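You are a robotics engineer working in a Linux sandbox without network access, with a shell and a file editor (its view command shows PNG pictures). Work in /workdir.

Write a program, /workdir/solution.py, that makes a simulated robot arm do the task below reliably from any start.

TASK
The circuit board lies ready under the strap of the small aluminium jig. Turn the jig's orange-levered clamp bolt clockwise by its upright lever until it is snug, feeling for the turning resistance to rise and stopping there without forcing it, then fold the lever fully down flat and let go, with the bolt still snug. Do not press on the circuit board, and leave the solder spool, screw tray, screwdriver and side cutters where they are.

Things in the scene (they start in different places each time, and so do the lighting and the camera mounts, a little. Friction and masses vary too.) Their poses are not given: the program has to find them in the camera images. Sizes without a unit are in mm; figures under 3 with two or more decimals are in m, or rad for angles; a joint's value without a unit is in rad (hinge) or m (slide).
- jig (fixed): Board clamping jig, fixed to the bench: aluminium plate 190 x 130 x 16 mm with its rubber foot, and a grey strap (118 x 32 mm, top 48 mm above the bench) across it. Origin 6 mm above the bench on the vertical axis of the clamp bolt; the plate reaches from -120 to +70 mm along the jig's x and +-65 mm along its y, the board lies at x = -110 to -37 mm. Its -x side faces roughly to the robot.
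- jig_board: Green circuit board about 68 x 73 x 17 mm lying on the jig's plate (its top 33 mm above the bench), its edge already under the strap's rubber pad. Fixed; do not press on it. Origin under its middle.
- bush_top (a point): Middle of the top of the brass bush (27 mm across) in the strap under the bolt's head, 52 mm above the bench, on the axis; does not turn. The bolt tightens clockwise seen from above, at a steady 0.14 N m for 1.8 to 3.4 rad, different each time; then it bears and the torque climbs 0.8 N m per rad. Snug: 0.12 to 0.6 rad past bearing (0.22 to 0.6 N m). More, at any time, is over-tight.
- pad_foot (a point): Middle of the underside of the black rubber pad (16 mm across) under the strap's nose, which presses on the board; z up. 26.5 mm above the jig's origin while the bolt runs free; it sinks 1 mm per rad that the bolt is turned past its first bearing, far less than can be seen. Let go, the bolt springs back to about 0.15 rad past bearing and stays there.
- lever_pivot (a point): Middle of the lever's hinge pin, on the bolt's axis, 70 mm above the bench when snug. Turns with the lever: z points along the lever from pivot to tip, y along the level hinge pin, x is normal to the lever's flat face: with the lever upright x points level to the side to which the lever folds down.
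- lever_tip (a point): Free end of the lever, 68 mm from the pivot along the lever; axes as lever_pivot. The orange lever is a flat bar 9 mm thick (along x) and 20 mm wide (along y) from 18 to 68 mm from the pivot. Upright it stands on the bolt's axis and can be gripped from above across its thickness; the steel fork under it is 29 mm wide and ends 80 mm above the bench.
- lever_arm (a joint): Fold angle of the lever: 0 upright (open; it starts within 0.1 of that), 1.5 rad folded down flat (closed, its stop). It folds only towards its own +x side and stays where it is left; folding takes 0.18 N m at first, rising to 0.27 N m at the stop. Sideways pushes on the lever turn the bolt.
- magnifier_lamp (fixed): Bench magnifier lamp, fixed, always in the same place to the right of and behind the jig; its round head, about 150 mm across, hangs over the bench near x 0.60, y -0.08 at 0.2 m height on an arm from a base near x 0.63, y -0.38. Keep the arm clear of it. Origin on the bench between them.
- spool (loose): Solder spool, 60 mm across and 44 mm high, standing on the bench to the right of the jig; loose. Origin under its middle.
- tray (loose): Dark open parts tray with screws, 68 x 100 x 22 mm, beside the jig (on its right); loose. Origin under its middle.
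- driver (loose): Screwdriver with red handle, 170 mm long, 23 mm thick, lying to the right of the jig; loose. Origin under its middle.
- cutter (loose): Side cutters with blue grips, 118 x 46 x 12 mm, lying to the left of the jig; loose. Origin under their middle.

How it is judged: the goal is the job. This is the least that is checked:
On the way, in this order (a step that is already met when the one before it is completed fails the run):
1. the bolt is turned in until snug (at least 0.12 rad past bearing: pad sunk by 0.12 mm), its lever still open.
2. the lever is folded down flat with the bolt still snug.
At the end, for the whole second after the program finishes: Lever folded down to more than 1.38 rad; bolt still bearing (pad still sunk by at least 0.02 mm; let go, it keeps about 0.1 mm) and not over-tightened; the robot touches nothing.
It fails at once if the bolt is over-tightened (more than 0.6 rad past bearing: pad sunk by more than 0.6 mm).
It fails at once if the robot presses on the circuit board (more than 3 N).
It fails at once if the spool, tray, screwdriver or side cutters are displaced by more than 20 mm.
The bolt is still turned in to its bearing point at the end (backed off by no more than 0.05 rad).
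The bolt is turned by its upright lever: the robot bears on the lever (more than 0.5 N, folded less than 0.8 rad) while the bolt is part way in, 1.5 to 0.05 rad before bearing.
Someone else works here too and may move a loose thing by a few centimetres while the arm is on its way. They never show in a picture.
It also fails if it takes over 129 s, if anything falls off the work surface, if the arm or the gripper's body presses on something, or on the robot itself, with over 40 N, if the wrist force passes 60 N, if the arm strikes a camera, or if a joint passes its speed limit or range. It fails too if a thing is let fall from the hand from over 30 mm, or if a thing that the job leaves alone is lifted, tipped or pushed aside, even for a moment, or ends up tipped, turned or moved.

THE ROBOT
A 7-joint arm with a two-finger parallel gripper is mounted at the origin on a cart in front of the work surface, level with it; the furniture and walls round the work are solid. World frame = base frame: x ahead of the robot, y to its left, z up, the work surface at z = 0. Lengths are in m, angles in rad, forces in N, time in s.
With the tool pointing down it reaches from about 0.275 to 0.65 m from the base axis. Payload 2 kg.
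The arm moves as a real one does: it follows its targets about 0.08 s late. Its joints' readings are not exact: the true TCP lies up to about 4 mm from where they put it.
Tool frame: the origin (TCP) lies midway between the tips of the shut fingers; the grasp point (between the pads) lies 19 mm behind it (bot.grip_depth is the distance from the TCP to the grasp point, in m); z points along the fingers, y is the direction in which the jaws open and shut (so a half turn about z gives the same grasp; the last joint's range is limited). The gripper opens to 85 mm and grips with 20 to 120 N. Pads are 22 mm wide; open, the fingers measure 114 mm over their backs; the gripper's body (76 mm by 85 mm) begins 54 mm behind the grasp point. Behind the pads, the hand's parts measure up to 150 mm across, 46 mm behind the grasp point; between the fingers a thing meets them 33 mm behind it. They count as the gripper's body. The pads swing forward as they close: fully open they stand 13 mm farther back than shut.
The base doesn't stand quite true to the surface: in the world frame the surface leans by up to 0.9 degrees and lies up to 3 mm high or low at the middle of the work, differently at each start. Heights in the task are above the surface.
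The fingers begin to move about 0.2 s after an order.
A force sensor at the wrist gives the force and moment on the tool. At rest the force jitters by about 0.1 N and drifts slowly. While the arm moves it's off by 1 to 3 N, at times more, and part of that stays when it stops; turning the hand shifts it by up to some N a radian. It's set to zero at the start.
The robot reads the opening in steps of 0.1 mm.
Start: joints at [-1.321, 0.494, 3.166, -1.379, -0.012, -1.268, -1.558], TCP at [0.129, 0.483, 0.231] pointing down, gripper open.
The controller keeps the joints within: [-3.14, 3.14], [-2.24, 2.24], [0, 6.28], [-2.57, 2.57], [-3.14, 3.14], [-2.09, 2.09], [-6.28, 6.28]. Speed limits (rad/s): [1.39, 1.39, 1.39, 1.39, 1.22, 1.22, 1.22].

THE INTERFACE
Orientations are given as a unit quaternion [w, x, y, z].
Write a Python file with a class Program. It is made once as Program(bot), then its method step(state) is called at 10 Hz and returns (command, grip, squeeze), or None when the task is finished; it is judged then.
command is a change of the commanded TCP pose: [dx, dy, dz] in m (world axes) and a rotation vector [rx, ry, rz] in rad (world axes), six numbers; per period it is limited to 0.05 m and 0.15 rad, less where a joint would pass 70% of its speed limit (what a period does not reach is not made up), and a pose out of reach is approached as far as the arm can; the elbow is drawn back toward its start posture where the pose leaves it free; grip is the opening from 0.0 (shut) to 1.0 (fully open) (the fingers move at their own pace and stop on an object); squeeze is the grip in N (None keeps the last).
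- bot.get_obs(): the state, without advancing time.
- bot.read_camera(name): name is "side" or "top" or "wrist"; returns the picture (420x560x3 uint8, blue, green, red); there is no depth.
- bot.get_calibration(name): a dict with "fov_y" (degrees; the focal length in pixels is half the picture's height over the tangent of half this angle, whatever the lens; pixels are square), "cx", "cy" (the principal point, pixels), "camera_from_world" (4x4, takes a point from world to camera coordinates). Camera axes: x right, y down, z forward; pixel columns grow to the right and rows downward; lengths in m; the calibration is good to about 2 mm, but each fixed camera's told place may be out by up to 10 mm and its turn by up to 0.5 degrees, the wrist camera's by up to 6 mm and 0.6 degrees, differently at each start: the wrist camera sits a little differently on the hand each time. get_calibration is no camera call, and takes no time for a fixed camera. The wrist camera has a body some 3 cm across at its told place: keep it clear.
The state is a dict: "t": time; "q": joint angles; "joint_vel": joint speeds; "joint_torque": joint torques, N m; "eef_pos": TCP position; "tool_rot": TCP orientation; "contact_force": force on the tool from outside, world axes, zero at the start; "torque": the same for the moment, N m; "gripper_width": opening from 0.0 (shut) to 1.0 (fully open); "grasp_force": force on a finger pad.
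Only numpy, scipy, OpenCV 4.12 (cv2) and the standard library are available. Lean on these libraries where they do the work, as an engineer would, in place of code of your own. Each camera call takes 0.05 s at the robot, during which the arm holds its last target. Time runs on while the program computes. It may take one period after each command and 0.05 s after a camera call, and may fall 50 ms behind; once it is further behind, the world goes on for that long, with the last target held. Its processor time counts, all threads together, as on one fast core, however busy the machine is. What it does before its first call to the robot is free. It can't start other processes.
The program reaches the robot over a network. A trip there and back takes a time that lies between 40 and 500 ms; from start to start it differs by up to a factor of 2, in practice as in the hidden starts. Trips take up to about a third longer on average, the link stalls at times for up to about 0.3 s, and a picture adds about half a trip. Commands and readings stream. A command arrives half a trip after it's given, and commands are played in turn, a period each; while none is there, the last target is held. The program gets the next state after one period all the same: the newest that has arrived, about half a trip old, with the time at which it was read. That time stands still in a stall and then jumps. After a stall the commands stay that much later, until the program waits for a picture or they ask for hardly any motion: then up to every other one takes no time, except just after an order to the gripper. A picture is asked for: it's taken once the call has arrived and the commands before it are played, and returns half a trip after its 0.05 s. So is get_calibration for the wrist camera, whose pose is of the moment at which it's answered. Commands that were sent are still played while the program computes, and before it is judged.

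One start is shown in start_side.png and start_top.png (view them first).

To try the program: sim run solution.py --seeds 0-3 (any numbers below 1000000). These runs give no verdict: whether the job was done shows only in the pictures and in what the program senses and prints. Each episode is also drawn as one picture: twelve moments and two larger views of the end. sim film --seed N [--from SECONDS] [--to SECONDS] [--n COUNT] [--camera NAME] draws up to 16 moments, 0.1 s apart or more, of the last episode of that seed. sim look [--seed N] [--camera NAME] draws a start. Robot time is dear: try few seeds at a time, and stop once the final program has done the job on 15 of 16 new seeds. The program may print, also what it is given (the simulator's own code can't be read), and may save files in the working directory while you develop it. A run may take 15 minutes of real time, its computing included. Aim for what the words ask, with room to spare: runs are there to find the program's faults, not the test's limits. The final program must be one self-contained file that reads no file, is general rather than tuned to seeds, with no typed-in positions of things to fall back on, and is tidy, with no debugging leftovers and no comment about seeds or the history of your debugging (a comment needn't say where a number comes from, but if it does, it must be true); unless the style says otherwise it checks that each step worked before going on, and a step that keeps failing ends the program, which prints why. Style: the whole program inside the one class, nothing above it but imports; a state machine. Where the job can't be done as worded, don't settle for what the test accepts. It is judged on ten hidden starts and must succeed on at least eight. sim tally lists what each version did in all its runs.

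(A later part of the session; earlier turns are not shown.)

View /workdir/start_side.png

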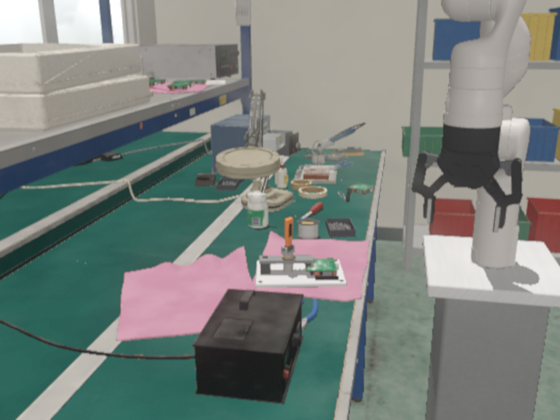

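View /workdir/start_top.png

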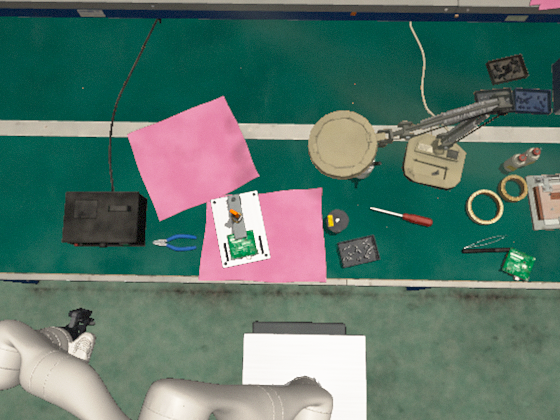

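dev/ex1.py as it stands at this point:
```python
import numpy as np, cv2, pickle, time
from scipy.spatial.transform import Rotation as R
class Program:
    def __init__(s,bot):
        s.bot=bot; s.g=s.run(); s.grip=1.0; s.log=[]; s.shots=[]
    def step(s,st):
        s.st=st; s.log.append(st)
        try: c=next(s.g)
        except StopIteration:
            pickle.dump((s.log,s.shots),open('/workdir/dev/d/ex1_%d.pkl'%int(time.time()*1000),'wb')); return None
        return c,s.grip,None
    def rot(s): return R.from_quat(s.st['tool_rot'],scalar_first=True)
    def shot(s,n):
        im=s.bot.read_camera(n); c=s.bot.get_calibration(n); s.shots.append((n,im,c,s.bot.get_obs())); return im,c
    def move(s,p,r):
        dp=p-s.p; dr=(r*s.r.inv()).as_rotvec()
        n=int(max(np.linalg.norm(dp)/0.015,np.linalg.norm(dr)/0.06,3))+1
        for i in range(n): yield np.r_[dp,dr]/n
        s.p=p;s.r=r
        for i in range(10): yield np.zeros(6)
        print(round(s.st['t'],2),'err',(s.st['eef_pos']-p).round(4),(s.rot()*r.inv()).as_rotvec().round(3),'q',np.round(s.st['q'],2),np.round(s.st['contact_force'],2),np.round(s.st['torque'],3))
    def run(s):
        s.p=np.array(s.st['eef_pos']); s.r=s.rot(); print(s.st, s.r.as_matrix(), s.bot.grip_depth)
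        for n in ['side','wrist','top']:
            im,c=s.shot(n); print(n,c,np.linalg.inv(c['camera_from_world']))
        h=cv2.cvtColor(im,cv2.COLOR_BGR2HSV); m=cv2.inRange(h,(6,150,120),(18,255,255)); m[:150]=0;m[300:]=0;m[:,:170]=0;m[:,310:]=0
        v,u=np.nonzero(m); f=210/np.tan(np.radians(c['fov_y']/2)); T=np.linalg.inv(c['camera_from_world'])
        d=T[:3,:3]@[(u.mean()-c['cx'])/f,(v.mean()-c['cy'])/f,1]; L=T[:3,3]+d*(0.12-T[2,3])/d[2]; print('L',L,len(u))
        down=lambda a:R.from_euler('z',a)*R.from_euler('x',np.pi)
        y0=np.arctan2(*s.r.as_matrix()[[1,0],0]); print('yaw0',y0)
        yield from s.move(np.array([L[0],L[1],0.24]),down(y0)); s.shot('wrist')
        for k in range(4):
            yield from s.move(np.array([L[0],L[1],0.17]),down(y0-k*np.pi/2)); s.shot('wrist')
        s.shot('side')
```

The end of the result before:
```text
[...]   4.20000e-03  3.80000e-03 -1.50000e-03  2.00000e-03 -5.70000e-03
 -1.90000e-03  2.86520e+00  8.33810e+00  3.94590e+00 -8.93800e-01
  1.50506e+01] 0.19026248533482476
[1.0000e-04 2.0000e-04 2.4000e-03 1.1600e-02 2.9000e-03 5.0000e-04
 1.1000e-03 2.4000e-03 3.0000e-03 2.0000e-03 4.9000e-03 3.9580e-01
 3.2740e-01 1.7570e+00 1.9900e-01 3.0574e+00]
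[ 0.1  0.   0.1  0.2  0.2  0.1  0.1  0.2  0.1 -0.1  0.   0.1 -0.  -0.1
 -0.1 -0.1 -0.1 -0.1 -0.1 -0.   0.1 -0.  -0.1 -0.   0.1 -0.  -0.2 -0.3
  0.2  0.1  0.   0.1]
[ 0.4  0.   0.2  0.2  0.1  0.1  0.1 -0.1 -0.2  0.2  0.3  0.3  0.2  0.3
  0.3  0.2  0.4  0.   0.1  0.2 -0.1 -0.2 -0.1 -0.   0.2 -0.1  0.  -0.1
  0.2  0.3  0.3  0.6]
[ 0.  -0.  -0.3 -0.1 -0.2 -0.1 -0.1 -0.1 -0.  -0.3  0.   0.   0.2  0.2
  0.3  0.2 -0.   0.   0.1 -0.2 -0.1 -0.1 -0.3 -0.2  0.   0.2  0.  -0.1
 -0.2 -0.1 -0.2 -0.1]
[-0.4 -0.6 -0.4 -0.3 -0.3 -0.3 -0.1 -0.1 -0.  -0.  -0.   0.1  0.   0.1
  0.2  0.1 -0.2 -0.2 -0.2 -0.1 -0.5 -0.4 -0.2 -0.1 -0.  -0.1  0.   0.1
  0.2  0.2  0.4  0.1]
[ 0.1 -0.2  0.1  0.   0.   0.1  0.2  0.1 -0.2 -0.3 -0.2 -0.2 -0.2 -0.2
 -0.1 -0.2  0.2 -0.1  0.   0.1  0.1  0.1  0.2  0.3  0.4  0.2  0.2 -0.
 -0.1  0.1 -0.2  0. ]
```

```bash
cd /workdir; cat > solution.py <<'E'
import cv2
import numpy as np
from scipy.optimize import least_squares
from scipy.spatial.transform import Rotation


class Program:
    """Tightens the jig's clamp bolt by feel and folds its lever flat.

    A state machine. Each state is a generator method that yields one command per period and
    returns the name of the next state. The hand always points down, so a pose is
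    [x, y, z, yaw], with the yaw unwrapped. Units: m, rad, N, s.
    """

    PIVOT_HEIGHT = 0.070
    LEVER_LENGTH = 0.068
    LEVER_THICKNESS = 0.009
    LEVER_WIDTH = 0.020
    FOLD_STOP = 1.5
    BOLT_STIFFNESS = 0.8
    FREE_TORQUE = 0.14
    MAX_OPENING = 0.085

    HOVER = 0.095
    TURN_GRIP = 0.040
    FOLD_GRIP = 0.053
    FOLD_RADIUS = 0.060
    SNUG_RISE = 0.25
    MAX_TURN = 4.0
    FORCE_LIMIT = 35.0
    MAX_TRIES = 3
    TIME_LIMIT = 122.0

    OUTLINE_ANGLES = np.linspace(0, 2 * np.pi, 32, endpoint=False)
    OUTLINE_NORMALS = np.c_[np.cos(OUTLINE_ANGLES), np.sin(OUTLINE_ANGLES)]

    class Failure(Exception):
        """The job cannot go on; the message says why."""

    def __init__(self, bot):
        self.bot = bot
        self.states = {
            "locate": self.locate, "survey": self.survey, "grip_flat": self.grip_flat,
            "tighten": self.tighten, "grip_edges": self.grip_edges, "fold": self.fold,
            "let_go": self.let_go, "inspect": self.inspect, "give_up": self.give_up,
        }
        self.state = "locate"
        self.action = self.locate()
        self.tries = {}
        self.obs = None
        self.history = []
        self.target = None
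        self.grip, self.squeeze = 1.0, 20.0
        self.pivot = None
        self.heading = None
        self.bias = None
        self.camera_error = np.zeros(6)
        self.turned = 0.0

    def step(self, state):
        self.observe(state)
        while self.state != "done":
            try:
                if self.state != "give_up":
                    self.check_limits()
                return next(self.action), self.grip, self.squeeze
            except StopIteration as end:
                self.enter(end.value)
            except self.Failure as why:
                print(f"Giving up in state {self.state}: {why}")
                self.enter("give_up")
        return None

    def enter(self, name):
        print('>>', name, round(self.obs['t'], 1))
        self.state = name
        if name != "done":
            self.action = self.states[name]()

    def retry(self, name, why):
        self.tries[why] = self.tries.get(why, 0) + 1
        if self.tries[why] >= self.MAX_TRIES:
            raise self.Failure(why)
        print(f"Trying again: {why}")
        return name

    def check_limits(self):
        if self.obs["t"] > self.TIME_LIMIT:
            raise self.Failure("out of time")
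        if np.linalg.norm(self.wrench(2)[:3]) > self.FORCE_LIMIT:
            raise self.Failure("too much force on the hand")

    # ---- states

    def locate(self):
        middle = self.triangulate_lever()
        if middle is None:
            yield from self.wait(5)
            return self.retry("locate", "no orange lever seen by both fixed cameras")
        self.pivot = np.array([*middle[:2], self.PIVOT_HEIGHT])
        return "survey"

    def survey(self):
        yaw = self.target[3] - self.obs["q"][6] - 0.3
        yield from self.move(self.over_pivot(0.16, yaw) - 0.04 * np.r_[self.level(yaw), 0])
        views = [self.view_lever()]
        if views[0] is None:
            return self.retry("locate", "the wrist camera does not see the lever")
        self.pivot[:2] = self.fit_lever(views)[0][:2]
        yaws, wrenches = [], []
        for quarter in range(4):
            yield from self.move(self.over_pivot(self.HOVER, yaw + quarter * np.pi / 2))
            yield from self.wait(3)
            yaws.append(self.pose[3])
            wrenches.append(np.mean([s["wrench"] for s in self.history[-4:]], axis=0))
            views.append(self.view_lever())
        self.bias = np.linalg.lstsq(self.harmonics(np.array(yaws)).T, wrenches, rcond=None)[0]
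        if any(view is None for view in views):
            return self.retry("locate", "the wrist camera does not see the lever")
        fit, error = self.fit_lever(views)
        print('fit', fit.round(4), error)
        if error > 1.0 or abs(fit[4]) > 0.25:
            return self.retry("locate", "the pictures do not match an upright lever")
        self.pivot, self.camera_error = fit[:3], fit[5:11]
        self.heading = fit[3] + (np.pi if fit[4] < 0 else 0.0)
        return "grip_flat"

    def grip_flat(self):
        yaw = self.nearest(self.heading + np.pi / 2, self.target[3] - 0.6, np.pi)
        self.grip = 0.5
        yield from self.move(self.over_pivot(self.HOVER, yaw))
        yield from self.move(self.over_pivot(self.TURN_GRIP, yaw), speed=0.05)
        width = yield from self.close(60.0)
        print('width', width, self.wrench(3).round(2))
        if abs(width - self.LEVER_THICKNESS) > 0.003:
            yield from self.release()
            return self.retry("survey", "the lever is not flat between the pads")
        return "tighten"

    def tighten(self):
        start = self.target[3]
        free, free_torque = [], self.FREE_TORQUE
        while True:
            turned = start - self.pose[3]
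            torque = self.wrench(3)[5]
            if 0.4 < turned < 1.5:
                free.append(torque)
            elif turned >= 1.5:
                free_torque = np.median(free)
            missing = free_torque + self.SNUG_RISE - torque
            if missing < 0.03 and turned > 1.5:
                break
            if turned > self.MAX_TURN:
                raise self.Failure("the turning resistance never rose")
            if torque > 0.5:
                raise self.Failure("the bolt is jammed")
            goal = min(self.pose[3] - 0.7 * missing / self.BOLT_STIFFNESS, self.target[3])
            yield self.command([0, 0, 0, max(goal - self.target[3], -0.025)])
        yield from self.settle()
        print('snug', start - self.pose[3], free_torque, self.wrench(3).round(3))
        self.heading += self.pose[3] - start
        yield from self.release()
        return "grip_edges"

    def grip_edges(self):
        yaw = self.nearest(self.heading + 0.15, self.target[3], 2 * np.pi)
        self.heading = yaw - 0.15
        self.grip = 0.55
        yield from self.move(self.over_pivot(self.HOVER, yaw))
        view = self.view_lever()
        print('refit', self.fit_lever([view], np.r_[self.pivot, yaw, 0])[0].round(3), yaw)
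        yield from self.move(self.over_pivot(self.FOLD_GRIP, yaw), speed=0.05)
        width = yield from self.close(20.0)
        print('width', width, self.wrench(3).round(2))
        return "fold"

    def fold(self):
        for angle in np.arange(0.015, 1.65, 0.015):
            r = self.FOLD_RADIUS
            yaw = self.heading + 0.15 * max(0, 1 - angle / 0.6)
            goal = self.over_pivot(self.FOLD_GRIP - r * (1 - np.cos(angle)), yaw)
            goal[:3] += r * np.sin(angle) * self.level(yaw)
            yield self.command(goal - self.target)
            if angle < 0.15 or angle > 1.4:
                yield from self.wait(2)
            tangent = np.cos(angle) * self.level(yaw) - [0, 0, np.sin(angle)]
            if -self.wrench(2)[:3] @ tangent > 15:
                break
        print('fold ended', angle)
        yield from self.settle()
        return "let_go"

    def let_go(self):
        yield from self.release()
        return "inspect"

    def inspect(self):
        view = self.view_lever()
        print('final', self.fit_lever([view], np.r_[self.pivot, self.heading, 1.4]), self.heading)
        yield from self.wait(1)
        return "done"

    def give_up(self):
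        yield from self.release()
        return "done"

    # ---- sensing

    def observe(self, obs):
        self.obs = obs
        x_axis = Rotation.from_quat(obs["tool_rot"], scalar_first=True).apply([1, 0, 0])
        yaw = np.arctan2(x_axis[1], x_axis[0])
        if self.target is None:
            self.target = np.r_[obs["eef_pos"], yaw]
        self.pose = np.r_[obs["eef_pos"], self.nearest(yaw, self.target[3], 2 * np.pi)]
        if not self.history or obs["t"] > self.history[-1]["t"]:
            self.history.append({"t": obs["t"], "pose": self.pose,
                                 "width": obs["gripper_width"] * self.MAX_OPENING,
                                 "wrench": np.r_[obs["contact_force"], obs["torque"]]})

    @staticmethod
    def harmonics(yaw):
        return np.array([np.ones_like(yaw), np.cos(yaw), np.sin(yaw)])

    def wrench(self, count):
        recent = self.history[-count:]
        mean = np.mean([s["wrench"] for s in recent], axis=0)
        if self.bias is None:
            return mean
        return mean - self.harmonics(np.mean([s["pose"][3] for s in recent])) @ self.bias

    # ---- motion

    @staticmethod
    def nearest(angle, reference, period):
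        return angle + period * np.round((reference - angle) / period)

    @staticmethod
    def level(yaw):
        return np.array([np.cos(yaw), np.sin(yaw), 0.0])

    def over_pivot(self, height, yaw):
        return np.r_[self.pivot + [0, 0, height], yaw]

    def command(self, change):
        self.target = self.target + change
        return np.r_[change[:3], 0.0, 0.0, change[3]]

    def wait(self, periods):
        for _ in range(periods):
            yield np.zeros(6)

    def settle(self):
        yield from self.wait(2)
        self.bot.get_calibration("wrist")
        yield from self.wait(4)

    def move(self, goal, speed=0.16):
        for _ in range(self.MAX_TRIES):
            change = goal - self.target
            periods = int(max(np.linalg.norm(change[:3]) / speed, abs(change[3]) / 0.75) * 10) + 1
            shares = np.convolve(np.ones(periods) / periods, np.ones(3) / 3)
            for share in shares:
                yield self.command(change * share)
            for _ in range(20):
                error = goal - self.pose
                if np.linalg.norm(error[:3]) < 0.0004 and abs(error[3]) < 0.004:
                    return
                yield np.zeros(6)
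            print('resync', error)
            self.target = self.pose.copy()
        raise self.Failure("the arm does not reach its goal")

    def close(self, squeeze):
        self.grip, self.squeeze = 0.0, squeeze
        for _ in range(40):
            yield np.zeros(6)
            widths = [s["width"] for s in self.history[-4:]]
            if widths[-1] < 0.03 and np.ptp(widths) < 0.0003:
                break
        return widths[-1]

    def release(self):
        self.grip = 0.65
        for _ in range(40):
            yield np.zeros(6)
            if self.obs["gripper_width"] > self.grip - 0.05:
                break
        goal = self.target.copy()
        goal[2] = max(goal[2], self.PIVOT_HEIGHT + self.HOVER)
        yield from self.move(goal, speed=0.1)

    # ---- vision

    @staticmethod
    def orange_blobs(picture, min_area):
        mask = cv2.inRange(cv2.cvtColor(picture, cv2.COLOR_BGR2HSV), (5, 120, 60), (17, 255, 255))
        count, labels, stats, centres = cv2.connectedComponentsWithStats(mask)
        return labels, [(i, stats[i, cv2.CC_STAT_AREA], centres[i]) for i in range(1, count)
                        if stats[i, cv2.CC_STAT_AREA] >= min_area]

    def photograph(self, name):
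        picture = self.bot.read_camera(name)
        told = self.bot.get_calibration(name)
        focal = picture.shape[0] / 2 / np.tan(np.radians(told["fov_y"]) / 2)
        return picture, {"pose": np.array(told["camera_from_world"]), "focal": focal,
                         "centre": np.array([told["cx"], told["cy"]])}

    def triangulate_lever(self):
        rays = []
        for name in ("top", "side"):
            picture, camera = self.photograph(name)
            rays.append((camera, [(area, (centre - camera["centre"]) / camera["focal"])
                                  for _, area, centre in self.orange_blobs(picture, 6)[1]]))
        (top, top_blobs), (side, side_blobs) = rays
        best, best_score = None, 0.0
        for top_area, a in top_blobs:
            for side_area, b in side_blobs:
                point = cv2.triangulatePoints(top["pose"][:3], side["pose"][:3], a, b)[:, 0]
                point = point / point[3]
                seen = top["pose"][:3] @ point
                miss = np.linalg.norm(seen[:2] - a * seen[2])
                plausible = (miss < 0.03 and 0.07 < point[2] < 0.16
                             and 0.25 < np.hypot(*point[:2]) < 0.7)
                if plausible and top_area * side_area > best_score:
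                    best, best_score = point[:3], top_area * side_area
        return best

    def view_lever(self):
        picture, camera = self.photograph("wrist")
        zoom = 3
        picture = cv2.resize(picture, None, fx=zoom, fy=zoom)
        labels, blobs = self.orange_blobs(picture, 100 * zoom ** 2)
        if not blobs:
            return None
        label = max(blobs, key=lambda blob: blob[1])[0]
        mask = cv2.morphologyEx(np.uint8(labels == label), cv2.MORPH_OPEN, np.ones((5, 5)))
        hull = (cv2.convexHull(cv2.findNonZero(mask))[:, 0] + 0.5) / zoom - 0.5
        return camera, (hull @ self.OUTLINE_NORMALS.T).max(axis=0)

    def model_outline(self, x, camera):
        rounding = 0.0028
        sections = [(0.0075, 0.009 + rounding), (self.LEVER_WIDTH / 2, 0.016 + rounding),
                    (self.LEVER_WIDTH / 2, self.LEVER_LENGTH - rounding)]
        corners = [[i * (self.LEVER_THICKNESS / 2 - rounding), j * (half_width - rounding), z]
                   for half_width, z in sections for i in (-1, 1) for j in (-1, 1)]
        world = Rotation.from_euler("ZY", x[3:5]).apply(corners) + x[:3]
        told = world @ camera["pose"][:3, :3].T + camera["pose"][:3, 3]
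        seen = Rotation.from_rotvec(x[8:11]).apply(told) + x[5:8]
        scale = camera["focal"] / seen[:, 2:]
        pixels = seen[:, :2] * scale + camera["centre"]
        return (pixels @ self.OUTLINE_NORMALS.T + rounding * scale).max(axis=0) + x[11]

    def fit_lever(self, views, known=None):
        if known is None:
            prior = np.r_[self.pivot[:2], self.PIVOT_HEIGHT, 0, 0, np.zeros(6), -0.7]
            spread = np.r_[0.03, 0.03, 0.0025, 100, 0.1, [0.0025] * 3, [0.005] * 3, 0.4]
            headings = np.arange(3) * np.pi / 3
        else:
            prior = np.r_[known, self.camera_error, -0.7]
            spread = np.r_[[0.0005] * 3, 1, 1, [0.0001] * 3, [0.0002] * 3, 0.4]
            headings = [known[3]]

        def residuals(x):
            misses = [self.model_outline(x, camera) - outline for camera, outline in views]
            return np.r_[np.concatenate(misses), (x - prior) / spread]

        best = min((least_squares(residuals, np.r_[prior[:3], heading, prior[4:]],
                                  x_scale=np.minimum(spread, 0.1), max_nfev=30)
                    for heading in headings), key=lambda result: result.cost)
        return best.x, np.sqrt(np.mean(best.fun[:-len(prior)] ** 2))
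E
cat > dev/mk.sh <<'E'
# usage: mk.sh [extra python appended to the class]
cat solution.py | sed 's/^class Program:/class Base:/' > dev/run.py
cat >> dev/run.py <<'P'

import pickle,time
class Program(Base):
    def __init__(s,bot):
        super().__init__(bot); s.log=[]; s.shots=[]
    def photograph(s,n):
        r=super().photograph(n); s.shots.append((n,*r,s.state)); return r
    def step(s,st):
        r=super().step(st)
        s.log.append(dict(st,state=s.state,target=s.target.copy(),pose=s.pose,w=s.wrench(1),pivot=None if s.pivot is None else s.pivot.copy(),heading=s.heading))
        if r is None: pickle.dump((s.log,s.shots),open('/workdir/dev/d/r_%d.pkl'%int(time.time()*1000),'wb'))
        return r
P
E
cat > dev/show.py <<'E'
import pickle,glob,sys,numpy as np
np.set_printoptions(suppress=True,linewidth=200)
log,sh=pickle.load(open(sorted(glob.glob('dev/d/r_*'))[int(sys.argv[1])],'rb'))
for s in log[::int(sys.argv[2])]:
    if s['state'] in sys.argv[3:]:
        y=s['pose'][3]; M=np.array([[np.cos(y),np.sin(y),0],[-np.sin(y),np.cos(y),0],[0,0,1]]); F=s['w'][:3]; r=s['pose'][:3]-s['pivot']
        print('%6.2f %s yaw %.3f lead %.3f'%(s['t'],s['state'][:7],y,s['target'][3]-y),'rel',(M@r*1e3).round(1),'err',(M@(s['target']-s['pose'])[:3]*1e3).round(2),'F',(M@F).round(1),'T',(M@s['w'][3:]).round(2),'Tax %.3f w %.1f g %.0f'%(s['w'][5]+np.cross(r,F)[2],s['gripper_width']*85,s['grasp_force']))
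E
sh dev/mk.sh; sim run dev/run.py --seeds 0; python3 dev/show.py -1 3 grip_flat tighten grip_edges fold let_go
```

```text
seed 0: ran (68.0 s, 0.29 s of it while the program computed)
  peaks (forces smoothed over 0.04 s; joint_speed as a share of its limit): {'wrist_N': 13.12, 'joint_speed': 0.61}
  printed:
    >> survey 0.0
    fit [ 4.6880e-01  1.4860e-01  7.3400e-02  1.2375e+00 -8.0900e-02  4.4000e-03
      2.5000e-03 -2.9000e-03 -8.0000e-04 -5.8000e-03  3.7000e-03 -6.3530e-01] 0.49271967742700257
    >> grip_flat 17.2
    width 0.007970491803278688 [-0.21 -0.71  1.4  -0.13  0.13 -0.13]
    >> tighten 23.0
    snug 3.552212046254727 0.13984053526834214 [-0.373 -0.205  1.225  0.086  0.199  0.382]
    >> grip_edges 41.0
    refit [ 4.680e-01  1.480e-01  7.300e-02  1.039e+00  1.000e-03  4.000e-03
      2.000e-03 -3.000e-03 -1.000e-03 -6.000e-03  4.000e-03 -9.040e-01] 0.9768676232413173
    width 0.019149882903981265 [-0.02 -0.19  0.53 -0.02  0.02  0.06]
    >> fold 46.5
    fold ended 1.6349999999999998
    >> let_go 63.3
    >> inspect 65.6
    final (array([ 4.68084470e-01,  1.47428064e-01,  7.34602665e-02,  1.02402928e+00,
            1.13097230e+00,  4.39257269e-03,  2.41948407e-03, -2.95251715e-03,
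           -7.44506409e-04, -5.85708664e-03,  3.73421127e-03, -2.30281594e-01]), np.float64(0.851005396686143)) 0.8268676232413172
    >> done 66.5
seed 0 drawn, picture: /workdir/pics/film_2_0.png
1 run
 18.21 grip_fl yaw 7.279 lead -0.148 rel [-2.5  3.7 91.6] err [ 0.28 -0.42  0.39] F [-0.1  0.1 -0.1] T [-0.  0. -0.] Tax -0.000 w 85.0 g 0
 18.54 grip_fl yaw 7.190 lead -0.279 rel [-2.7  3.2 91.8] err [ 0.63 -0.72  0.76] F [0.1 0.5 0.7] T [ 0.   -0.01 -0.  ] Tax -0.004 w 71.7 g 0
 18.83 grip_fl yaw 6.977 lead -0.289 rel [-2.7  2.1 92.3] err [ 0.78 -0.59  0.77] F [0.8 0.9 0.1] T [-0.   -0.01 -0.01] Tax -0.016 w 42.5 g 0
 19.11 grip_fl yaw 6.774 lead -0.307 rel [-2.5  1.2 92.9] err [ 0.95 -0.47  0.79] F [-0.1  0.1  0.1] T [ 0.02 -0.02 -0.  ] Tax -0.003 w 42.5 g 0
 19.43 grip_fl yaw 6.534 lead -0.289 rel [-1.9  0.4 93.5] err [ 0.95 -0.22  0.74] F [ 0.1  0.3 -0.1] T [ 0.   -0.01 -0.01] Tax -0.008 w 42.5 g 0
 19.73 grip_fl yaw 6.312 lead -0.289 rel [-1.2  0.  94.1] err [ 0.97 -0.01  0.75] F [-0.2  0.3  0.2] T [ 0.01 -0.01 -0.01] Tax -0.007 w 42.5 g 0
 20.03 grip_fl yaw 6.091 lead -0.141 rel [-0.5 -0.1 94.6] err [0.47 0.09 0.37] F [ 0.  -0.  -0.3] T [ 0.01  0.   -0.  ] Tax -0.003 w 42.5 g 0
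 20.33 grip_fl yaw 5.952 lead -0.002 rel [-0.  0. 95.] err [ 0.   -0.   -1.52] F [ 0.5  0.  -0.1] T [ 0.01 -0.01 -0.02] Tax -0.018 w 42.5 g 0
 20.62 grip_fl yaw 5.950 lead 0.000 rel [ 0.   0.  94.8] err [ -0.02  -0.03 -13.6 ] F [ 0.7 -0.1 -0.1] T [ 0.   -0.02 -0.  ] Tax -0.002 w 42.5 g 0
 20.92 grip_fl yaw 5.950 lead 0.000 rel [ 0.1  0.1 86.4] err [ -0.1   -0.08 -18.89] F [-0.  -0.3 -1. ] T [ 0. -0. -0.] Tax -0.003 w 42.5 g 0
 21.23 grip_fl yaw 5.950 lead 0.000 rel [-0.   0.  71.6] err [  0.   -0.  -17.9] F [1.2 0.1 0.1] T [-0.   -0.01 -0.  ] Tax -0.003 w 42.5 g 0
 21.53 grip_fl yaw 5.950 lead 0.000 rel [ 0.   0.  57.9] err [ -0.01  -0.   -16.39] F [-0.4  0.2 -0. ] T [ 0. -0.  0.] Tax 0.004 w 42.5 g 0
 21.82 grip_fl yaw 5.950 lead 0.000 rel [-0.  -0.  44.7] err [ 0.02  0.01 -4.72] F [ 0.9  0.4 -0.3] T [ 0.01 -0.   -0.01] Tax -0.006 w 42.5 g 0
 22.13 grip_fl yaw 5.950 lead 0.000 rel [-0.1 -0.1 39.8] err [0.09 0.06 0.2 ] F [ 0.2  0.2 -0. ] T [ 0.01 -0.   -0.01] Tax -0.005 w 42.5 g 0
 22.43 grip_fl yaw 5.950 lead 0.000 rel [-0.  0. 40.] err [ 0.01 -0.    0.02] F [0.2 0.5 0. ] T [ 0.01  0.   -0.01] Tax -0.008 w 42.5 g 0
 22.73 grip_fl yaw 5.949 lead 0.001 rel [ 0.2 -0.5 40.4] err [-0.23  0.47 -0.42] F [-0.1 -1.6  1.2] T [-0.37  0.01 -0.15] Tax -0.146 w 8.0 g 65
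 23.03 tighten yaw 5.949 lead -0.024 rel [ 0.3 -0.5 40.4] err [-0.27  0.54 -0.41] F [ 0.  -0.8  1.4] T [-0.16  0.08 -0.13] Tax -0.133 w 8.0 g 65
 23.33 tighten yaw 5.946 lead -0.096 rel [ 0.2 -0.5 40.4] err [-0.24  0.5  -0.41] F [ 0.1 -0.8  1.6] T [-0.19  0.09 -0.03] Tax -0.029 w 8.0 g 65
 23.63 tighten yaw 5.875 lead -0.100 rel [ 0.2 -0.5 40.4] err [-0.17  0.52 -0.39] F [ 0.  -1.3  1.5] T [-0.27  0.1   0.13] Tax 0.133 w 8.0 g 65
 23.92 tighten yaw 5.804 lead -0.104 rel [ 0.2 -0.5 40.4] err [-0.18  0.53 -0.38] F [ 0.2 -1.4  1.3] T [-0.27  0.09  0.14] Tax 0.141 w 8.0 g 65
 24.06 tighten yaw 5.768 lead -0.144 rel [ 0.2 -0.5 40.4] err [-0.17  0.52 -0.38] F [-0.1 -1.3  0.9] T [-0.3   0.08  0.14] Tax 0.136 w 8.0 g 65
 24.53 tighten yaw 5.685 lead -0.135 rel [ 0.2 -0.5 40.4] err [-0.18  0.53 -0.36] F [ 0.  -1.6  2.2] T [-0.3   0.08  0.14] Tax 0.140 w 8.0 g 65
 24.83 tighten yaw 5.610 lead -0.135 rel [ 0.2 -0.5 40.4] err [-0.19  0.54 -0.35] F [ 0.1 -1.2  1.4] T [-0.33  0.05  0.14] Tax 0.144 w 8.0 g 65
 25.12 tighten yaw 5.537 lead -0.137 rel [ 0.2 -0.5 40.3] err [-0.21  0.55 -0.35] F [ 0.2 -1.6  1.5] T [-0.35  0.05  0.14] Tax 0.136 w 8.0 g 65
 25.43 tighten yaw 5.460 lead -0.135 rel [ 0.2 -0.6 40.3] err [-0.2   0.55 -0.34] F [-0.  -1.3  1.9] T [-0.36  0.03  0.14] Tax 0.144 w 8.0 g 65
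 25.73 tighten yaw 5.385 lead -0.135 rel [ 0.2 -0.6 40.3] err [-0.22  0.55 -0.32] F [-0.4 -1.7  2.4] T [-0.38  0.02  0.14] Tax 0.140 w 8.0 g 65
 26.02 tighten yaw 5.312 lead -0.137 rel [ 0.2 -0.5 40.3] err [-0.22  0.54 -0.33] F [ 0.2 -1.5  2.2] T [-0.38 -0.    0.14] Tax 0.141 w 8.0 g 65
 26.32 tighten yaw 5.239 lead -0.140 rel [ 0.2 -0.6 40.3] err [-0.24  0.55 -0.31] F [ 0.5 -1.8  1.6] T [-0.42 -0.02  0.14] Tax 0.137 w 8.0 g 65
 26.62 tighten yaw 5.162 lead -0.137 rel [ 0.2 -0.6 40.3] err [-0.24  0.56 -0.31] F [ 0.2 -2.   1.6] T [-0.44 -0.05  0.14] Tax 0.137 w 8.0 g 65
 26.92 tighten yaw 5.089 lead -0.140 rel [ 0.3 -0.6 40.3] err [-0.27  0.55 -0.31] F [ 0.3 -1.5  1.6] T [-0.44 -0.07  0.13] Tax 0.134 w 8.0 g 65
 27.23 tighten yaw 5.010 lead -0.136 rel [ 0.3 -0.6 40.3] err [-0.28  0.56 -0.3 ] F [ 0.4 -1.2  1.5] T [-0.43 -0.09  0.14] Tax 0.139 w 8.0 g 65
 27.53 tighten yaw 4.944 lead -0.144 rel [ 0.3 -0.5 40.3] err [-0.27  0.55 -0.3 ] F [ 0.6 -1.2  2.3] T [-0.44 -0.1   0.14] Tax 0.137 w 8.0 g 65
 27.83 tighten yaw 4.869 lead -0.144 rel [ 0.3 -0.6 40.3] err [-0.29  0.55 -0.3 ] F [ 0.2 -1.7  1.8] T [-0.45 -0.12  0.14] Tax 0.140 w 8.0 g 65
 28.13 tighten yaw 4.794 lead -0.144 rel [ 0.3 -0.5 40.3] err [-0.3   0.54 -0.29] F [ 0.2 -1.3  2. ] T [-0.45 -0.15  0.14] Tax 0.141 w 8.0 g 65
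 28.42 tighten yaw 4.723 lead -0.148 rel [ 0.3 -0.5 40.3] err [-0.32  0.54 -0.29] F [ 0.9 -1.8  2.3] T [-0.45 -0.18  0.14] Tax 0.136 w 8.0 g 65
 28.73 tighten yaw 4.646 lead -0.146 rel [ 0.3 -0.5 40.3] err [-0.32  0.54 -0.29] F [ 0.5 -1.4  2.1] T [-0.44 -0.19  0.14] Tax 0.142 w 8.0 g 65
 29.01 tighten yaw 4.588 lead -0.163 rel [ 0.3 -0.5 40.3] err [-0.34  0.53 -0.28] F [ 1.  -1.   2.3] T [-0.45 -0.22  0.15] Tax 0.148 w 8.0 g 65
 29.33 tighten yaw 4.506 lead -0.156 rel [ 0.4 -0.5 40.3] err [-0.35  0.53 -0.28] F [ 0.8 -1.1  2.5] T [-0.43 -0.25  0.14] Tax 0.139 w 8.0 g 65
 29.62 tighten yaw 4.433 lead -0.159 rel [ 0.4 -0.5 40.3] err [-0.37  0.53 -0.28] F [ 0.7 -1.5  1. ] T [-0.43 -0.26  0.14] Tax 0.136 w 8.0 g 65
 29.93 tighten yaw 4.358 lead -0.159 rel [ 0.4 -0.5 40.3] err [-0.37  0.52 -0.27] F [ 0.8 -1.1  1.5] T [-0.42 -0.29  0.14] Tax 0.144 w 8.0 g 65
 30.15 tighten yaw 4.302 lead -0.177 rel [ 0.4 -0.5 40.3] err [-0.38  0.52 -0.27] F [ 1.1 -1.4  2.3] T [-0.4  -0.29  0.15] Tax 0.145 w 8.0 g 65
 30.52 tighten yaw 4.209 lead -0.159 rel [ 0.4 -0.5 40.3] err [-0.4   0.5  -0.28] F [ 1.5 -0.8  2.1] T [-0.39 -0.33  0.14] Tax 0.143 w 8.0 g 65
 30.82 tighten yaw 4.136 lead -0.161 rel [ 0.4 -0.5 40.3] err [-0.41  0.49 -0.27] F [ 1.2 -0.9  2.3] T [-0.37 -0.34  0.14] Tax 0.141 w 8.0 g 65
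 31.12 tighten yaw 4.059 lead -0.159 rel [ 0.4 -0.5 40.3] err [-0.42  0.47 -0.27] F [ 1.3 -0.9  2. ] T [-0.35 -0.35  0.14] Tax 0.145 w 8.0 g 65
 31.43 tighten yaw 3.982 lead -0.157 rel [ 0.4 -0.5 40.3] err [-0.43  0.47 -0.27] F [ 1.7 -0.7  2.2] T [-0.33 -0.36  0.14] Tax 0.140 w 8.0 g 65
 31.73 tighten yaw 3.907 lead -0.157 rel [ 0.4 -0.5 40.3] err [-0.43  0.46 -0.27] F [ 1.  -0.9  2.3] T [-0.31 -0.38  0.14] Tax 0.136 w 8.0 g 65
 32.03 tighten yaw 3.832 lead -0.157 rel [ 0.4 -0.4 40.3] err [-0.44  0.44 -0.27] F [ 1.1 -1.   2.2] T [-0.3  -0.38  0.14] Tax 0.139 w 8.0 g 65
 32.33 tighten yaw 3.757 lead -0.157 rel [ 0.5 -0.4 40.3] err [-0.45  0.42 -0.27] F [ 1.6 -0.7  1.4] T [-0.28 -0.4   0.14] Tax 0.145 w 8.0 g 65
 32.63 tighten yaw 3.682 lead -0.157 rel [ 0.5 -0.4 40.3] err [-0.46  0.41 -0.26] F [1.5 0.1 2.1] T [-0.24 -0.42  0.15] Tax 0.148 w 8.0 g 65
 32.92 tighten yaw 3.609 lead -0.159 rel [ 0.5 -0.4 40.3] err [-0.46  0.4  -0.27] F [ 1.8 -0.5  1.8] T [-0.23 -0.42  0.13] Tax 0.132 w 8.0 g 65
 33.23 tighten yaw 3.532 lead -0.157 rel [ 0.5 -0.4 40.3] err [-0.47  0.38 -0.27] F [ 1.  -0.2  1.7] T [-0.21 -0.41  0.14] Tax 0.142 w 8.0 g 65
 33.53 tighten yaw 3.457 lead -0.157 rel [ 0.5 -0.4 40.3] err [-0.47  0.36 -0.28] F [ 1.7 -0.5  1.7] T [-0.21 -0.41  0.14] Tax 0.143 w 8.0 g 65
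 33.83 tighten yaw 3.384 lead -0.159 rel [ 0.5 -0.3 40.3] err [-0.46  0.34 -0.28] F [0.8 0.1 2.2] T [-0.16 -0.4   0.14] Tax 0.142 w 8.0 g 65
 34.13 tighten yaw 3.307 lead -0.157 rel [ 0.5 -0.3 40.3] err [-0.48  0.33 -0.27] F [1.6 0.1 1.7] T [-0.14 -0.42  0.14] Tax 0.140 w 8.0 g 65
 34.43 tighten yaw 3.232 lead -0.157 rel [ 0.5 -0.3 40.3] err [-0.47  0.31 -0.27] F [1.5 0.1 1.6] T [-0.11 -0.4   0.14] Tax 0.142 w 8.0 g 65
 34.73 tighten yaw 3.157 lead -0.157 rel [ 0.5 -0.3 40.3] err [-0.47  0.29 -0.28] F [1.  0.  1.8] T [-0.1  -0.4   0.14] Tax 0.141 w 8.0 g 65
 35.01 tighten yaw 3.088 lead -0.163 rel [ 0.5 -0.3 40.3] err [-0.47  0.27 -0.28] F [ 1.2 -0.1  0.9] T [-0.1  -0.39  0.14] Tax 0.139 w 8.0 g 65
 35.32 tighten yaw 3.011 lead -0.161 rel [ 0.5 -0.2 40.3] err [-0.46  0.25 -0.27] F [1.5 0.2 1.8] T [-0.07 -0.4   0.14] Tax 0.143 w 8.0 g 65
 35.63 tighten yaw 2.932 lead -0.157 rel [ 0.4 -0.2 40.3] err [-0.45  0.21 -0.28] F [ 0.9 -0.1  1.1] T [-0.06 -0.37  0.15] Tax 0.148 w 8.0 g 65
 35.93 tighten yaw 2.857 lead -0.157 rel [ 0.4 -0.2 40.3] err [-0.45  0.19 -0.28] F [1.4 0.4 1.7] T [-0.03 -0.37  0.14] Tax 0.143 w 8.0 g 65
 36.23 tighten yaw 2.784 lead -0.159 rel [ 0.4 -0.2 40.3] err [-0.44  0.17 -0.28] F [0.9 0.1 0.9] T [-0.04 -0.34  0.14] Tax 0.144 w 8.0 g 65
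 36.52 tighten yaw 2.711 lead -0.161 rel [ 0.4 -0.2 40.3] err [-0.42  0.16 -0.28] F [0.4 0.2 1. ] T [-0.01 -0.35  0.14] Tax 0.137 w 8.0 g 65
 36.83 tighten yaw 2.632 lead -0.157 rel [ 0.4 -0.2 40.3] err [-0.42  0.16 -0.29] F [0.6 0.4 1.8] T [ 0.01 -0.31  0.21] Tax 0.215 w 8.0 g 65
 37.13 tighten yaw 2.557 lead -0.123 rel [ 0.4 -0.1 40.3] err [-0.41  0.15 -0.29] F [0.6 0.9 1.4] T [ 0.05 -0.29  0.27] Tax 0.270 w 8.0 g 65
 37.42 tighten yaw 2.485 lead -0.067 rel [ 0.4 -0.1 40.3] err [-0.4   0.13 -0.29] F [0.2 0.4 1.2] T [ 0.05 -0.26  0.33] Tax 0.333 w 8.0 g 65
 37.73 tighten yaw 2.438 lead -0.038 rel [ 0.3 -0.1 40.3] err [-0.33  0.14 -0.31] F [0.4 0.8 1.5] T [ 0.08 -0.23  0.35] Tax 0.349 w 8.0 g 65
 38.02 tighten yaw 2.420 lead -0.024 rel [ 0.3 -0.1 40.3] err [-0.32  0.14 -0.3 ] F [0.9 0.6 1.2] T [ 0.06 -0.23  0.36] Tax 0.363 w 8.0 g 65
 38.78 tighten yaw 2.398 lead -0.002 rel [ 0.3 -0.1 40.3] err [-0.3   0.11 -0.33] F [-0.   0.4  1.2] T [ 0.09 -0.19  0.39] Tax 0.387 w 8.0 g 65
 39.10 tighten yaw 2.398 lead -0.002 rel [ 0.3 -0.1 40.3] err [-0.29  0.11 -0.33] F [0.2 0.4 1.3] T [ 0.07 -0.2   0.38] Tax 0.385 w 8.0 g 65
 39.38 tighten yaw 2.398 lead -0.002 rel [ 0.3 -0.1 40.3] err [-0.29  0.13 -0.34] F [0.1 0.4 1.2] T [ 0.08 -0.2   0.38] Tax 0.384 w 8.0 g 65
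 39.68 tighten yaw 2.396 lead -0.000 rel [ 0.  -0.  40.1] err [-0.01  0.02 -0.05] F [ 0.3 -0.4  0.3] T [-0.   -0.01 -0.  ] Tax -0.001 w 32.4 g 0
 39.99 tighten yaw 2.396 lead 0.000 rel [ 0.  0. 40.] err [-0.  -0.   8.6] F [ 0.2 -0.5  0.1] T [-0.02 -0.01  0.  ] Tax 0.002 w 55.3 g 0
 40.29 tighten yaw 2.396 lead 0.000 rel [ 0.1  0.2 42.9] err [-0.12 -0.18 31.47] F [ 0.7 -0.2 -0.7] T [-0.   -0.02 -0.  ] Tax -0.004 w 55.3 g 0
 40.59 tighten yaw 2.396 lead -0.000 rel [ 0.   0.  65.7] err [-0.04 -0.04 25.89] F [-0.  -0.  -0.4] T [-0.   -0.01  0.  ] Tax 0.000 w 55.3 g 0
 40.88 tighten yaw 2.396 lead 0.000 rel [-0.1 -0.2 87.9] err [0.08 0.15 3.64] F [0.5 0.3 1.1] T [ 0.   -0.03 -0.01] Tax -0.007 w 55.3 g 0
 41.17 grip_ed yaw 2.396 lead -0.149 rel [-0.  -0.1 91.8] err [0.05 0.07 0.15] F [ 0.2 -0.1 -0.3] T [-0.01 -0.   -0.  ] Tax -0.004 w 55.3 g 0
 41.49 grip_ed yaw 2.318 lead -0.295 rel [ 0.  -0.  91.8] err [-0.02  0.    0.71] F [ 0.8 -0.3 -0.8] T [ 0.   -0.03 -0.  ] Tax -0.002 w 47.2 g 0
 41.78 grip_ed yaw 2.103 lead -0.304 rel [-0.   0.  92.3] err [ 0.03 -0.01  0.73] F [0.4 0.4 0. ] T [ 0.   -0.   -0.01] Tax -0.006 w 46.8 g 0
 42.09 grip_ed yaw 1.873 lead -0.298 rel [-0.   0.  92.8] err [ 0.   -0.01  0.73] F [ 0.2  0.1 -0.1] T [-0.01 -0.    0.01] Tax 0.005 w 46.8 g 0
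 42.39 grip_ed yaw 1.649 lead -0.298 rel [ 0.  -0.  93.4] err [-0.    0.    0.72] F [0.3 0.1 0.1] T [-0.   -0.01 -0.  ] Tax -0.002 w 46.8 g 0
 42.69 grip_ed yaw 1.424 lead -0.298 rel [ 0.   0.  93.9] err [-0.01 -0.    0.72] F [ 0.6 -0.5  0.4] T [-0.    0.   -0.01] Tax -0.008 w 46.8 g 0
 42.98 grip_ed yaw 1.207 lead -0.230 rel [ 0.   0.  94.4] err [-0.01 -0.01  0.56] F [ 1.1 -0.1  0. ] T [ 0.   -0.01 -0.01] Tax -0.008 w 46.8 g 0
 43.29 grip_ed yaw 1.004 lead -0.027 rel [-0.  -0.  94.9] err [0.02 0.05 0.06] F [-0.4 -0.3  0.3] T [-0.   -0.01 -0.02] Tax -0.017 w 46.8 g 0
 44.20 grip_ed yaw 0.977 lead 0.000 rel [-0.  0. 95.] err [ 0.   -0.01 -9.32] F [ 0.   0.2 -0.1] T [ 0.  0. -0.] Tax -0.005 w 46.8 g 0
 44.48 grip_ed yaw 0.977 lead -0.000 rel [ 0.1 -0.  90.5] err [ -0.09   0.04 -18.82] F [0.6 0.4 0.2] T [ 0.01 -0.01 -0.  ] Tax -0.005 w 46.8 g 0
 44.80 grip_ed yaw 0.977 lead 0.000 rel [ 0.  -0.  75.5] err [ -0.02   0.01 -17.88] F [0.1 0.  0. ] T [ 0.   -0.01 -0.  ] Tax -0.001 w 46.8 g 0
 45.09 grip_ed yaw 0.977 lead 0.000 rel [-0.   0.  62.1] err [ 0.02 -0.01 -9.13] F [-0.6  0.2 -0. ] T [ 0.01  0.01 -0.  ] Tax -0.000 w 46.8 g 0
 45.35 grip_ed yaw 0.977 lead 0.000 rel [-0.1  0.1 53.6] err [ 0.1  -0.09 -0.56] F [0.  0.1 0. ] T [ 0.01  0.01 -0.  ] Tax -0.004 w 46.8 g 0
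 45.70 grip_ed yaw 0.977 lead -0.000 rel [-0.  0. 53.] err [ 0.01 -0.01  0.03] F [-0.1  0.1  0.2] T [-0.   -0.01 -0.01] Tax -0.006 w 46.8 g 0
 46.00 grip_ed yaw 0.977 lead -0.000 rel [ 0. -0. 53.] err [-0.01  0.   -0.  ] F [0.  0.1 0. ] T [-0.    0.01 -0.  ] Tax -0.005 w 37.3 g 0
 46.30 grip_ed yaw 0.977 lead -0.000 rel [ 0.  -0.1 53.1] err [-0.02  0.11 -0.14] F [-0.2 -0.1  0.5] T [0.01 0.03 0.06] Tax 0.058 w 19.1 g 26
 46.59 fold yaw 0.977 lead -0.004 rel [ 0.  -0.1 53.1] err [ 0.87  0.11 -0.15] F [-0.2 -0.1  0.6] T [-0.01  0.02  0.07] Tax 0.065 w 19.1 g 26
 46.90 fold yaw 0.974 lead -0.004 rel [ 0.4 -0.1 53.1] err [ 1.36  0.11 -0.17] F [-1.1  0.   1.5] T [0.05 0.33 0.12] Tax 0.117 w 19.1 g 26
 47.20 fold yaw 0.970 lead -0.004 rel [ 0.8 -0.2 53.1] err [ 1.91  0.15 -0.17] F [-2.1  0.4  2.2] T [0.1  0.57 0.18] Tax 0.178 w 19.1 g 26
 47.50 fold yaw 0.966 lead -0.004 rel [ 1.2 -0.2 53.1] err [ 2.43  0.2  -0.22] F [-3.4  0.4  2.8] T [0.14 0.83 0.23] Tax 0.234 w 19.1 g 26
 47.78 fold yaw 0.962 lead -0.004 rel [ 1.5 -0.3 53.1] err [ 2.97  0.24 -0.27] F [-4.2  0.7  3.2] T [0.19 1.05 0.24] Tax 0.237 w 19.1 g 27
 48.08 fold yaw 0.958 lead -0.004 rel [ 2.  -0.3 53.1] err [ 3.37  0.27 -0.32] F [-5.   0.7  3.8] T [0.22 1.24 0.24] Tax 0.242 w 19.1 g 27
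 48.40 fold yaw 0.954 lead -0.003 rel [ 2.6 -0.3 53. ] err [ 3.69  0.32 -0.38] F [-5.5  1.   4.7] T [0.26 1.45 0.24] Tax 0.237 w 19.1 g 27
 48.70 fold yaw 0.950 lead -0.003 rel [ 3.1 -0.4 53. ] err [ 4.06  0.36 -0.45] F [-6.1  1.1  5.6] T [0.3  1.65 0.24] Tax 0.242 w 19.1 g 27
 49.00 fold yaw 0.946 lead -0.003 rel [ 3.7 -0.4 53. ] err [ 4.36  0.42 -0.53] F [-6.8  0.9  6.2] T [0.32 1.79 0.24] Tax 0.237 w 19.1 g 27
 49.30 fold yaw 0.942 lead -0.006 rel [ 4.5 -0.5 52.9] err [ 5.32  0.41 -0.75] F [-6.6  1.1  6.3] T [0.3  1.78 0.21] Tax 0.215 w 19.1 g 27
 49.60 fold yaw 0.938 lead -0.013 rel [ 5.6 -0.5 52.8] err [ 6.94  0.3  -1.16] F [-6.5  1.5  6.6] T [0.3  1.81 0.22] Tax 0.222 w 19.1 g 27
 49.89 fold yaw 0.927 lead -0.014 rel [ 8.3 -0.5 52.5] err [ 6.86  0.29 -1.48] F [-7.2  1.2  6.7] T [0.31 1.85 0.22] Tax 0.229 w 19.1 g 28
 50.20 fold yaw 0.916 lead -0.014 rel [11.1 -0.5 52.1] err [ 6.61  0.21 -1.77] F [-6.9  1.8  7. ] T [0.3  1.81 0.21] Tax 0.226 w 19.1 g 29
 50.50 fold yaw 0.905 lead -0.014 rel [13.9 -0.4 51.5] err [ 6.42  0.09 -2.08] F [-7.3  2.1  7.5] T [0.33 1.83 0.2 ] Tax 0.226 w 19.1 g 30
 50.73 fold yaw 0.896 lead -0.017 rel [16.  -0.3 51. ] err [ 6.82 -0.08 -2.53] F [-6.9  2.   8. ] T [0.33 1.87 0.22] Tax 0.252 w 19.1 g 31
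 51.10 fold yaw 0.884 lead -0.016 rel [18.8 -0.1 50.2] err [ 6.44 -0.26 -2.81] F [-7.4  2.4  7.7] T [0.36 1.88 0.21] Tax 0.254 w 19.1 g 32
 51.39 fold yaw 0.874 lead -0.017 rel [21.4 -0.  49.4] err [ 6.28 -0.46 -3.14] F [-6.8  2.4  8.3] T [0.4  1.86 0.2 ] Tax 0.253 w 19.1 g 32
 51.70 fold yaw 0.862 lead -0.017 rel [24.1  0.1 48.3] err [ 5.98 -0.63 -3.41] F [-7.2  2.7  8.8] T [0.47 1.81 0.19] Tax 0.253 w 19.1 g 33
 52.00 fold yaw 0.851 lead -0.017 rel [26.7  0.3 47.2] err [ 5.7  -0.85 -3.68] F [-7.1  2.9  9.5] T [0.45 1.9  0.19] Tax 0.267 w 19.1 g 34
 52.30 fold yaw 0.840 lead -0.014 rel [29.2  0.4 46. ] err [ 5.43 -0.91 -3.96] F [-7.   2.8  9.2] T [0.43 1.87 0.19] Tax 0.275 w 19.1 g 34
 52.59 fold yaw 0.830 lead -0.003 rel [31.6  0.6 44.7] err [ 5.21 -0.7  -4.26] F [-6.3  3.1  9.4] T [0.47 1.75 0.17] Tax 0.270 w 19.1 g 34
 52.90 fold yaw 0.828 lead -0.001 rel [34.1  0.7 43.2] err [ 4.81 -0.7  -4.49] F [-6.3  3.   9.9] T [0.45 1.76 0.17] Tax 0.273 w 19.1 g 34
 53.20 fold yaw 0.828 lead -0.001 rel [36.4  0.8 41.6] err [ 4.49 -0.81 -4.74] F [-6.   3.3 10.2] T [0.48 1.71 0.15] Tax 0.278 w 19.1 g 34
 53.49 fold yaw 0.828 lead -0.001 rel [38.6  0.8 40. ] err [ 4.21 -0.89 -5.01] F [-6.1  4.1 10.1] T [0.52 1.66 0.15] Tax 0.315 w 19.1 g 33
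 53.80 fold yaw 0.828 lead -0.001 rel [40.9  0.9 38.2] err [ 3.79 -0.95 -5.16] F [-5.6  3.8  9.6] T [0.54 1.54 0.15] Tax 0.316 w 19.1 g 32
 54.09 fold yaw 0.828 lead -0.002 rel [43.   0.9 36.4] err [ 3.48 -1.01 -5.4 ] F [-4.8  3.  10. ] T [0.51 1.47 0.16] Tax 0.291 w 19.1 g 32
 54.40 fold yaw 0.829 lead -0.002 rel [45.1  1.  34.4] err [ 3.05 -1.05 -5.53] F [-3.9  3.8  9.7] T [0.57 1.31 0.15] Tax 0.320 w 19.1 g 31
 54.70 fold yaw 0.829 lead -0.002 rel [47.   1.  32.4] err [ 2.68 -1.1  -5.7 ] F [-4.2  3.6  9.6] T [0.55 1.24 0.15] Tax 0.322 w 19.1 g 31
 55.00 fold yaw 0.829 lead -0.002 rel [48.8  1.  30.3] err [ 2.31 -1.15 -5.86] F [-4.   3.8  9.2] T [0.55 1.21 0.16] Tax 0.354 w 19.1 g 30
 55.30 fold yaw 0.829 lead -0.002 rel [50.5  1.1 28.1] err [ 1.95 -1.17 -6.02] F [-3.3  3.2  9.2] T [0.55 1.1  0.15] Tax 0.318 w 19.1 g 30
 55.58 fold yaw 0.829 lead -0.002 rel [52.1  1.1 26. ] err [ 1.67 -1.21 -6.32] F [-3.   3.3  8.9] T [0.55 1.01 0.16] Tax 0.333 w 19.1 g 29
 55.91 fold yaw 0.829 lead -0.002 rel [53.7  1.1 23.5] err [ 1.18 -1.25 -6.27] F [-2.8  3.3  9.2] T [0.57 0.97 0.15] Tax 0.334 w 19.1 g 29
 56.20 fold yaw 0.829 lead -0.002 rel [55.1  1.2 21.2] err [ 0.86 -1.29 -6.48] F [-3.   3.4  8.4] T [0.59 0.89 0.15] Tax 0.343 w 19.1 g 29
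 56.50 fold yaw 0.829 lead -0.003 rel [56.3  1.2 18.8] err [ 0.5  -1.31 -6.64] F [-2.2  2.9  9.2] T [0.56 0.8  0.15] Tax 0.317 w 19.1 g 29
 56.78 fold yaw 0.830 lead -0.003 rel [57.5  1.2 16.5] err [ 0.18 -1.34 -6.9 ] F [-2.2  3.1  9.4] T [0.59 0.74 0.16] Tax 0.344 w 19.1 g 28
 57.10 fold yaw 0.830 lead -0.003 rel [58.6  1.2 13.9] err [-0.26 -1.38 -6.9 ] F [-1.8  3.4  9.2] T [0.58 0.7  0.16] Tax 0.364 w 19.1 g 28
 57.40 fold yaw 0.830 lead -0.003 rel [59.5  1.2 11.4] err [-0.62 -1.39 -7.03] F [-1.   3.4  8.7] T [0.61 0.58 0.15] Tax 0.356 w 19.1 g 28
 57.70 fold yaw 0.830 lead -0.003 rel [60.4  1.3  8.8] err [-1.13 -1.43 -6.24] F [-1.3  3.5  9. ] T [0.58 0.54 0.15] Tax 0.363 w 19.1 g 28
 58.00 fold yaw 0.830 lead -0.003 rel [61.1  1.3  6.3] err [-1.72 -1.45 -4.58] F [-0.2  3.4  9.1] T [0.59 0.48 0.16] Tax 0.365 w 19.1 g 28
 58.29 fold yaw 0.830 lead -0.003 rel [61.2  1.2  5.5] err [-1.76 -1.4  -4.68] F [-1.   3.7  9.4] T [0.61 0.47 0.16] Tax 0.386 w 19.1 g 28
 58.60 fold yaw 0.830 lead -0.003 rel [61.5  1.2  4.6] err [-1.87 -1.41 -4.66] F [-0.4  3.5  9. ] T [0.6  0.45 0.16] Tax 0.378 w 19.1 g 28
 58.90 fold yaw 0.830 lead -0.003 rel [61.7  1.2  3.7] err [-1.96 -1.42 -4.68] F [-0.2  3.5  8.9] T [0.59 0.42 0.16] Tax 0.381 w 19.1 g 28
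 59.20 fold yaw 0.830 lead -0.003 rel [61.8  1.2  2.9] err [-2.05 -1.42 -4.73] F [-0.3  3.4  9.2] T [0.59 0.41 0.17] Tax 0.376 w 19.1 g 28
 59.50 fold yaw 0.830 lead -0.003 rel [62.   1.2  2. ] err [-2.14 -1.44 -4.75] F [-0.5  3.2  9.1] T [0.6  0.37 0.16] Tax 0.360 w 19.1 g 28
 59.80 fold yaw 0.830 lead -0.003 rel [62.1  1.3  1.1] err [-2.23 -1.45 -4.78] F [-0.5  3.4  9. ] T [0.58 0.36 0.16] Tax 0.377 w 19.1 g 28
 60.10 fold yaw 0.830 lead -0.003 rel [62.3  1.3  0.3] err [-2.32 -1.45 -4.82] F [-0.1  2.6  9. ] T [0.57 0.35 0.16] Tax 0.320 w 19.1 g 28
 60.38 fold yaw 0.830 lead -0.003 rel [62.4  1.3 -0.5] err [-2.4  -1.47 -4.98] F [0.2 3.3 8.7] T [0.59 0.33 0.16] Tax 0.370 w 19.1 g 28
 60.70 fold yaw 0.830 lead -0.003 rel [62.5  1.3 -1.5] err [-2.51 -1.47 -4.87] F [0.1 2.9 8.8] T [0.58 0.29 0.16] Tax 0.343 w 19.1 g 28
 61.00 fold yaw 0.830 lead -0.003 rel [62.6  1.3 -2.4] err [-2.61 -1.48 -4.9 ] F [0.2 2.2 9.2] T [0.56 0.27 0.17] Tax 0.307 w 19.1 g 28
 61.30 fold yaw 0.830 lead -0.003 rel [62.7  1.3 -3.2] err [-2.72 -1.49 -4.93] F [0.4 2.8 9. ] T [0.58 0.25 0.16] Tax 0.329 w 19.1 g 28
 61.60 fold yaw 0.830 lead -0.003 rel [62.8  1.3 -4.1] err [-2.81 -1.5  -4.94] F [0.6 3.2 9.1] T [0.62 0.21 0.16] Tax 0.358 w 19.1 g 28
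 61.90 fold yaw 0.830 lead -0.004 rel [62.9  1.3 -5. ] err [-2.94 -1.49 -5.  ] F [1.1 3.3 9.3] T [0.61 0.15 0.16] Tax 0.369 w 19.1 g 28
 62.18 fold yaw 0.830 lead -0.004 rel [63.   1.3 -5.3] err [-3.11 -1.49 -5.52] F [ 0.5  3.2 10.6] T [0.66 0.24 0.15] Tax 0.355 w 19.1 g 28
 62.48 fold yaw 0.830 lead -0.004 rel [63.1  1.3 -5.8] err [-3.24 -1.46 -5.06] F [-0.4  3.7 12.1] T [0.72 0.33 0.14] Tax 0.377 w 19.1 g 28
 63.08 fold yaw 0.830 lead -0.004 rel [63.2  1.2 -6. ] err [-3.33 -1.45 -4.88] F [-0.6  3.9 12.5] T [0.75 0.4  0.13] Tax 0.382 w 19.1 g 28
 63.37 let_go yaw 0.830 lead -0.003 rel [63.2  1.2 -6. ] err [-3.32 -1.44 -4.88] F [-0.5  3.9 12.5] T [0.75 0.39 0.13] Tax 0.378 w 19.1 g 28
 63.67 let_go yaw 0.830 lead -0.003 rel [63.2  1.2 -6. ] err [-3.31 -1.42 -4.88] F [-0.5  3.9 12.5] T [0.75 0.39 0.13] Tax 0.376 w 19.1 g 28
 63.98 let_go yaw 0.827 lead -0.000 rel [ 60.    0.1 -10.5] err [-0.17 -0.06  2.75] F [0.4 0.  0.3] T [-0.   -0.01 -0.01] Tax -0.004 w 55.2 g 0
 64.28 let_go yaw 0.827 lead -0.000 rel [ 59.8   0.1 -10.5] err [ 0.08 -0.05 27.63] F [-0.1  0.3 -0.3] T [ 0.01 -0.01 -0.01] Tax 0.012 w 55.3 g 0
 64.57 let_go yaw 0.827 lead -0.000 rel [59.6  0.1  6.6] err [ 0.24 -0.15 38.47] F [0.9 0.5 0.4] T [-0.01 -0.   -0.  ] Tax 0.027 w 55.3 g 0
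 64.88 let_go yaw 0.827 lead 0.000 rel [59.9  0.  35.8] err [-0.01 -0.   37.2 ] F [0.3 0.1 0.2] T [-0.   -0.   -0.01] Tax -0.007 w 55.3 g 0
 65.17 let_go yaw 0.827 lead 0.000 rel [59.9 -0.  63.7] err [-0.01  0.01 27.87] F [-0.3 -0.4  0.5] T [ 0.   -0.01 -0.01] Tax -0.035 w 55.3 g 0
 65.47 let_go yaw 0.827 lead 0.000 rel [60.1 -0.1 88.6] err [-0.21  0.1   3.04] F [ 0.3 -0.2  0.9] T [ 0.01 -0.01 -0.01] Tax -0.023 w 55.3 g 0
```

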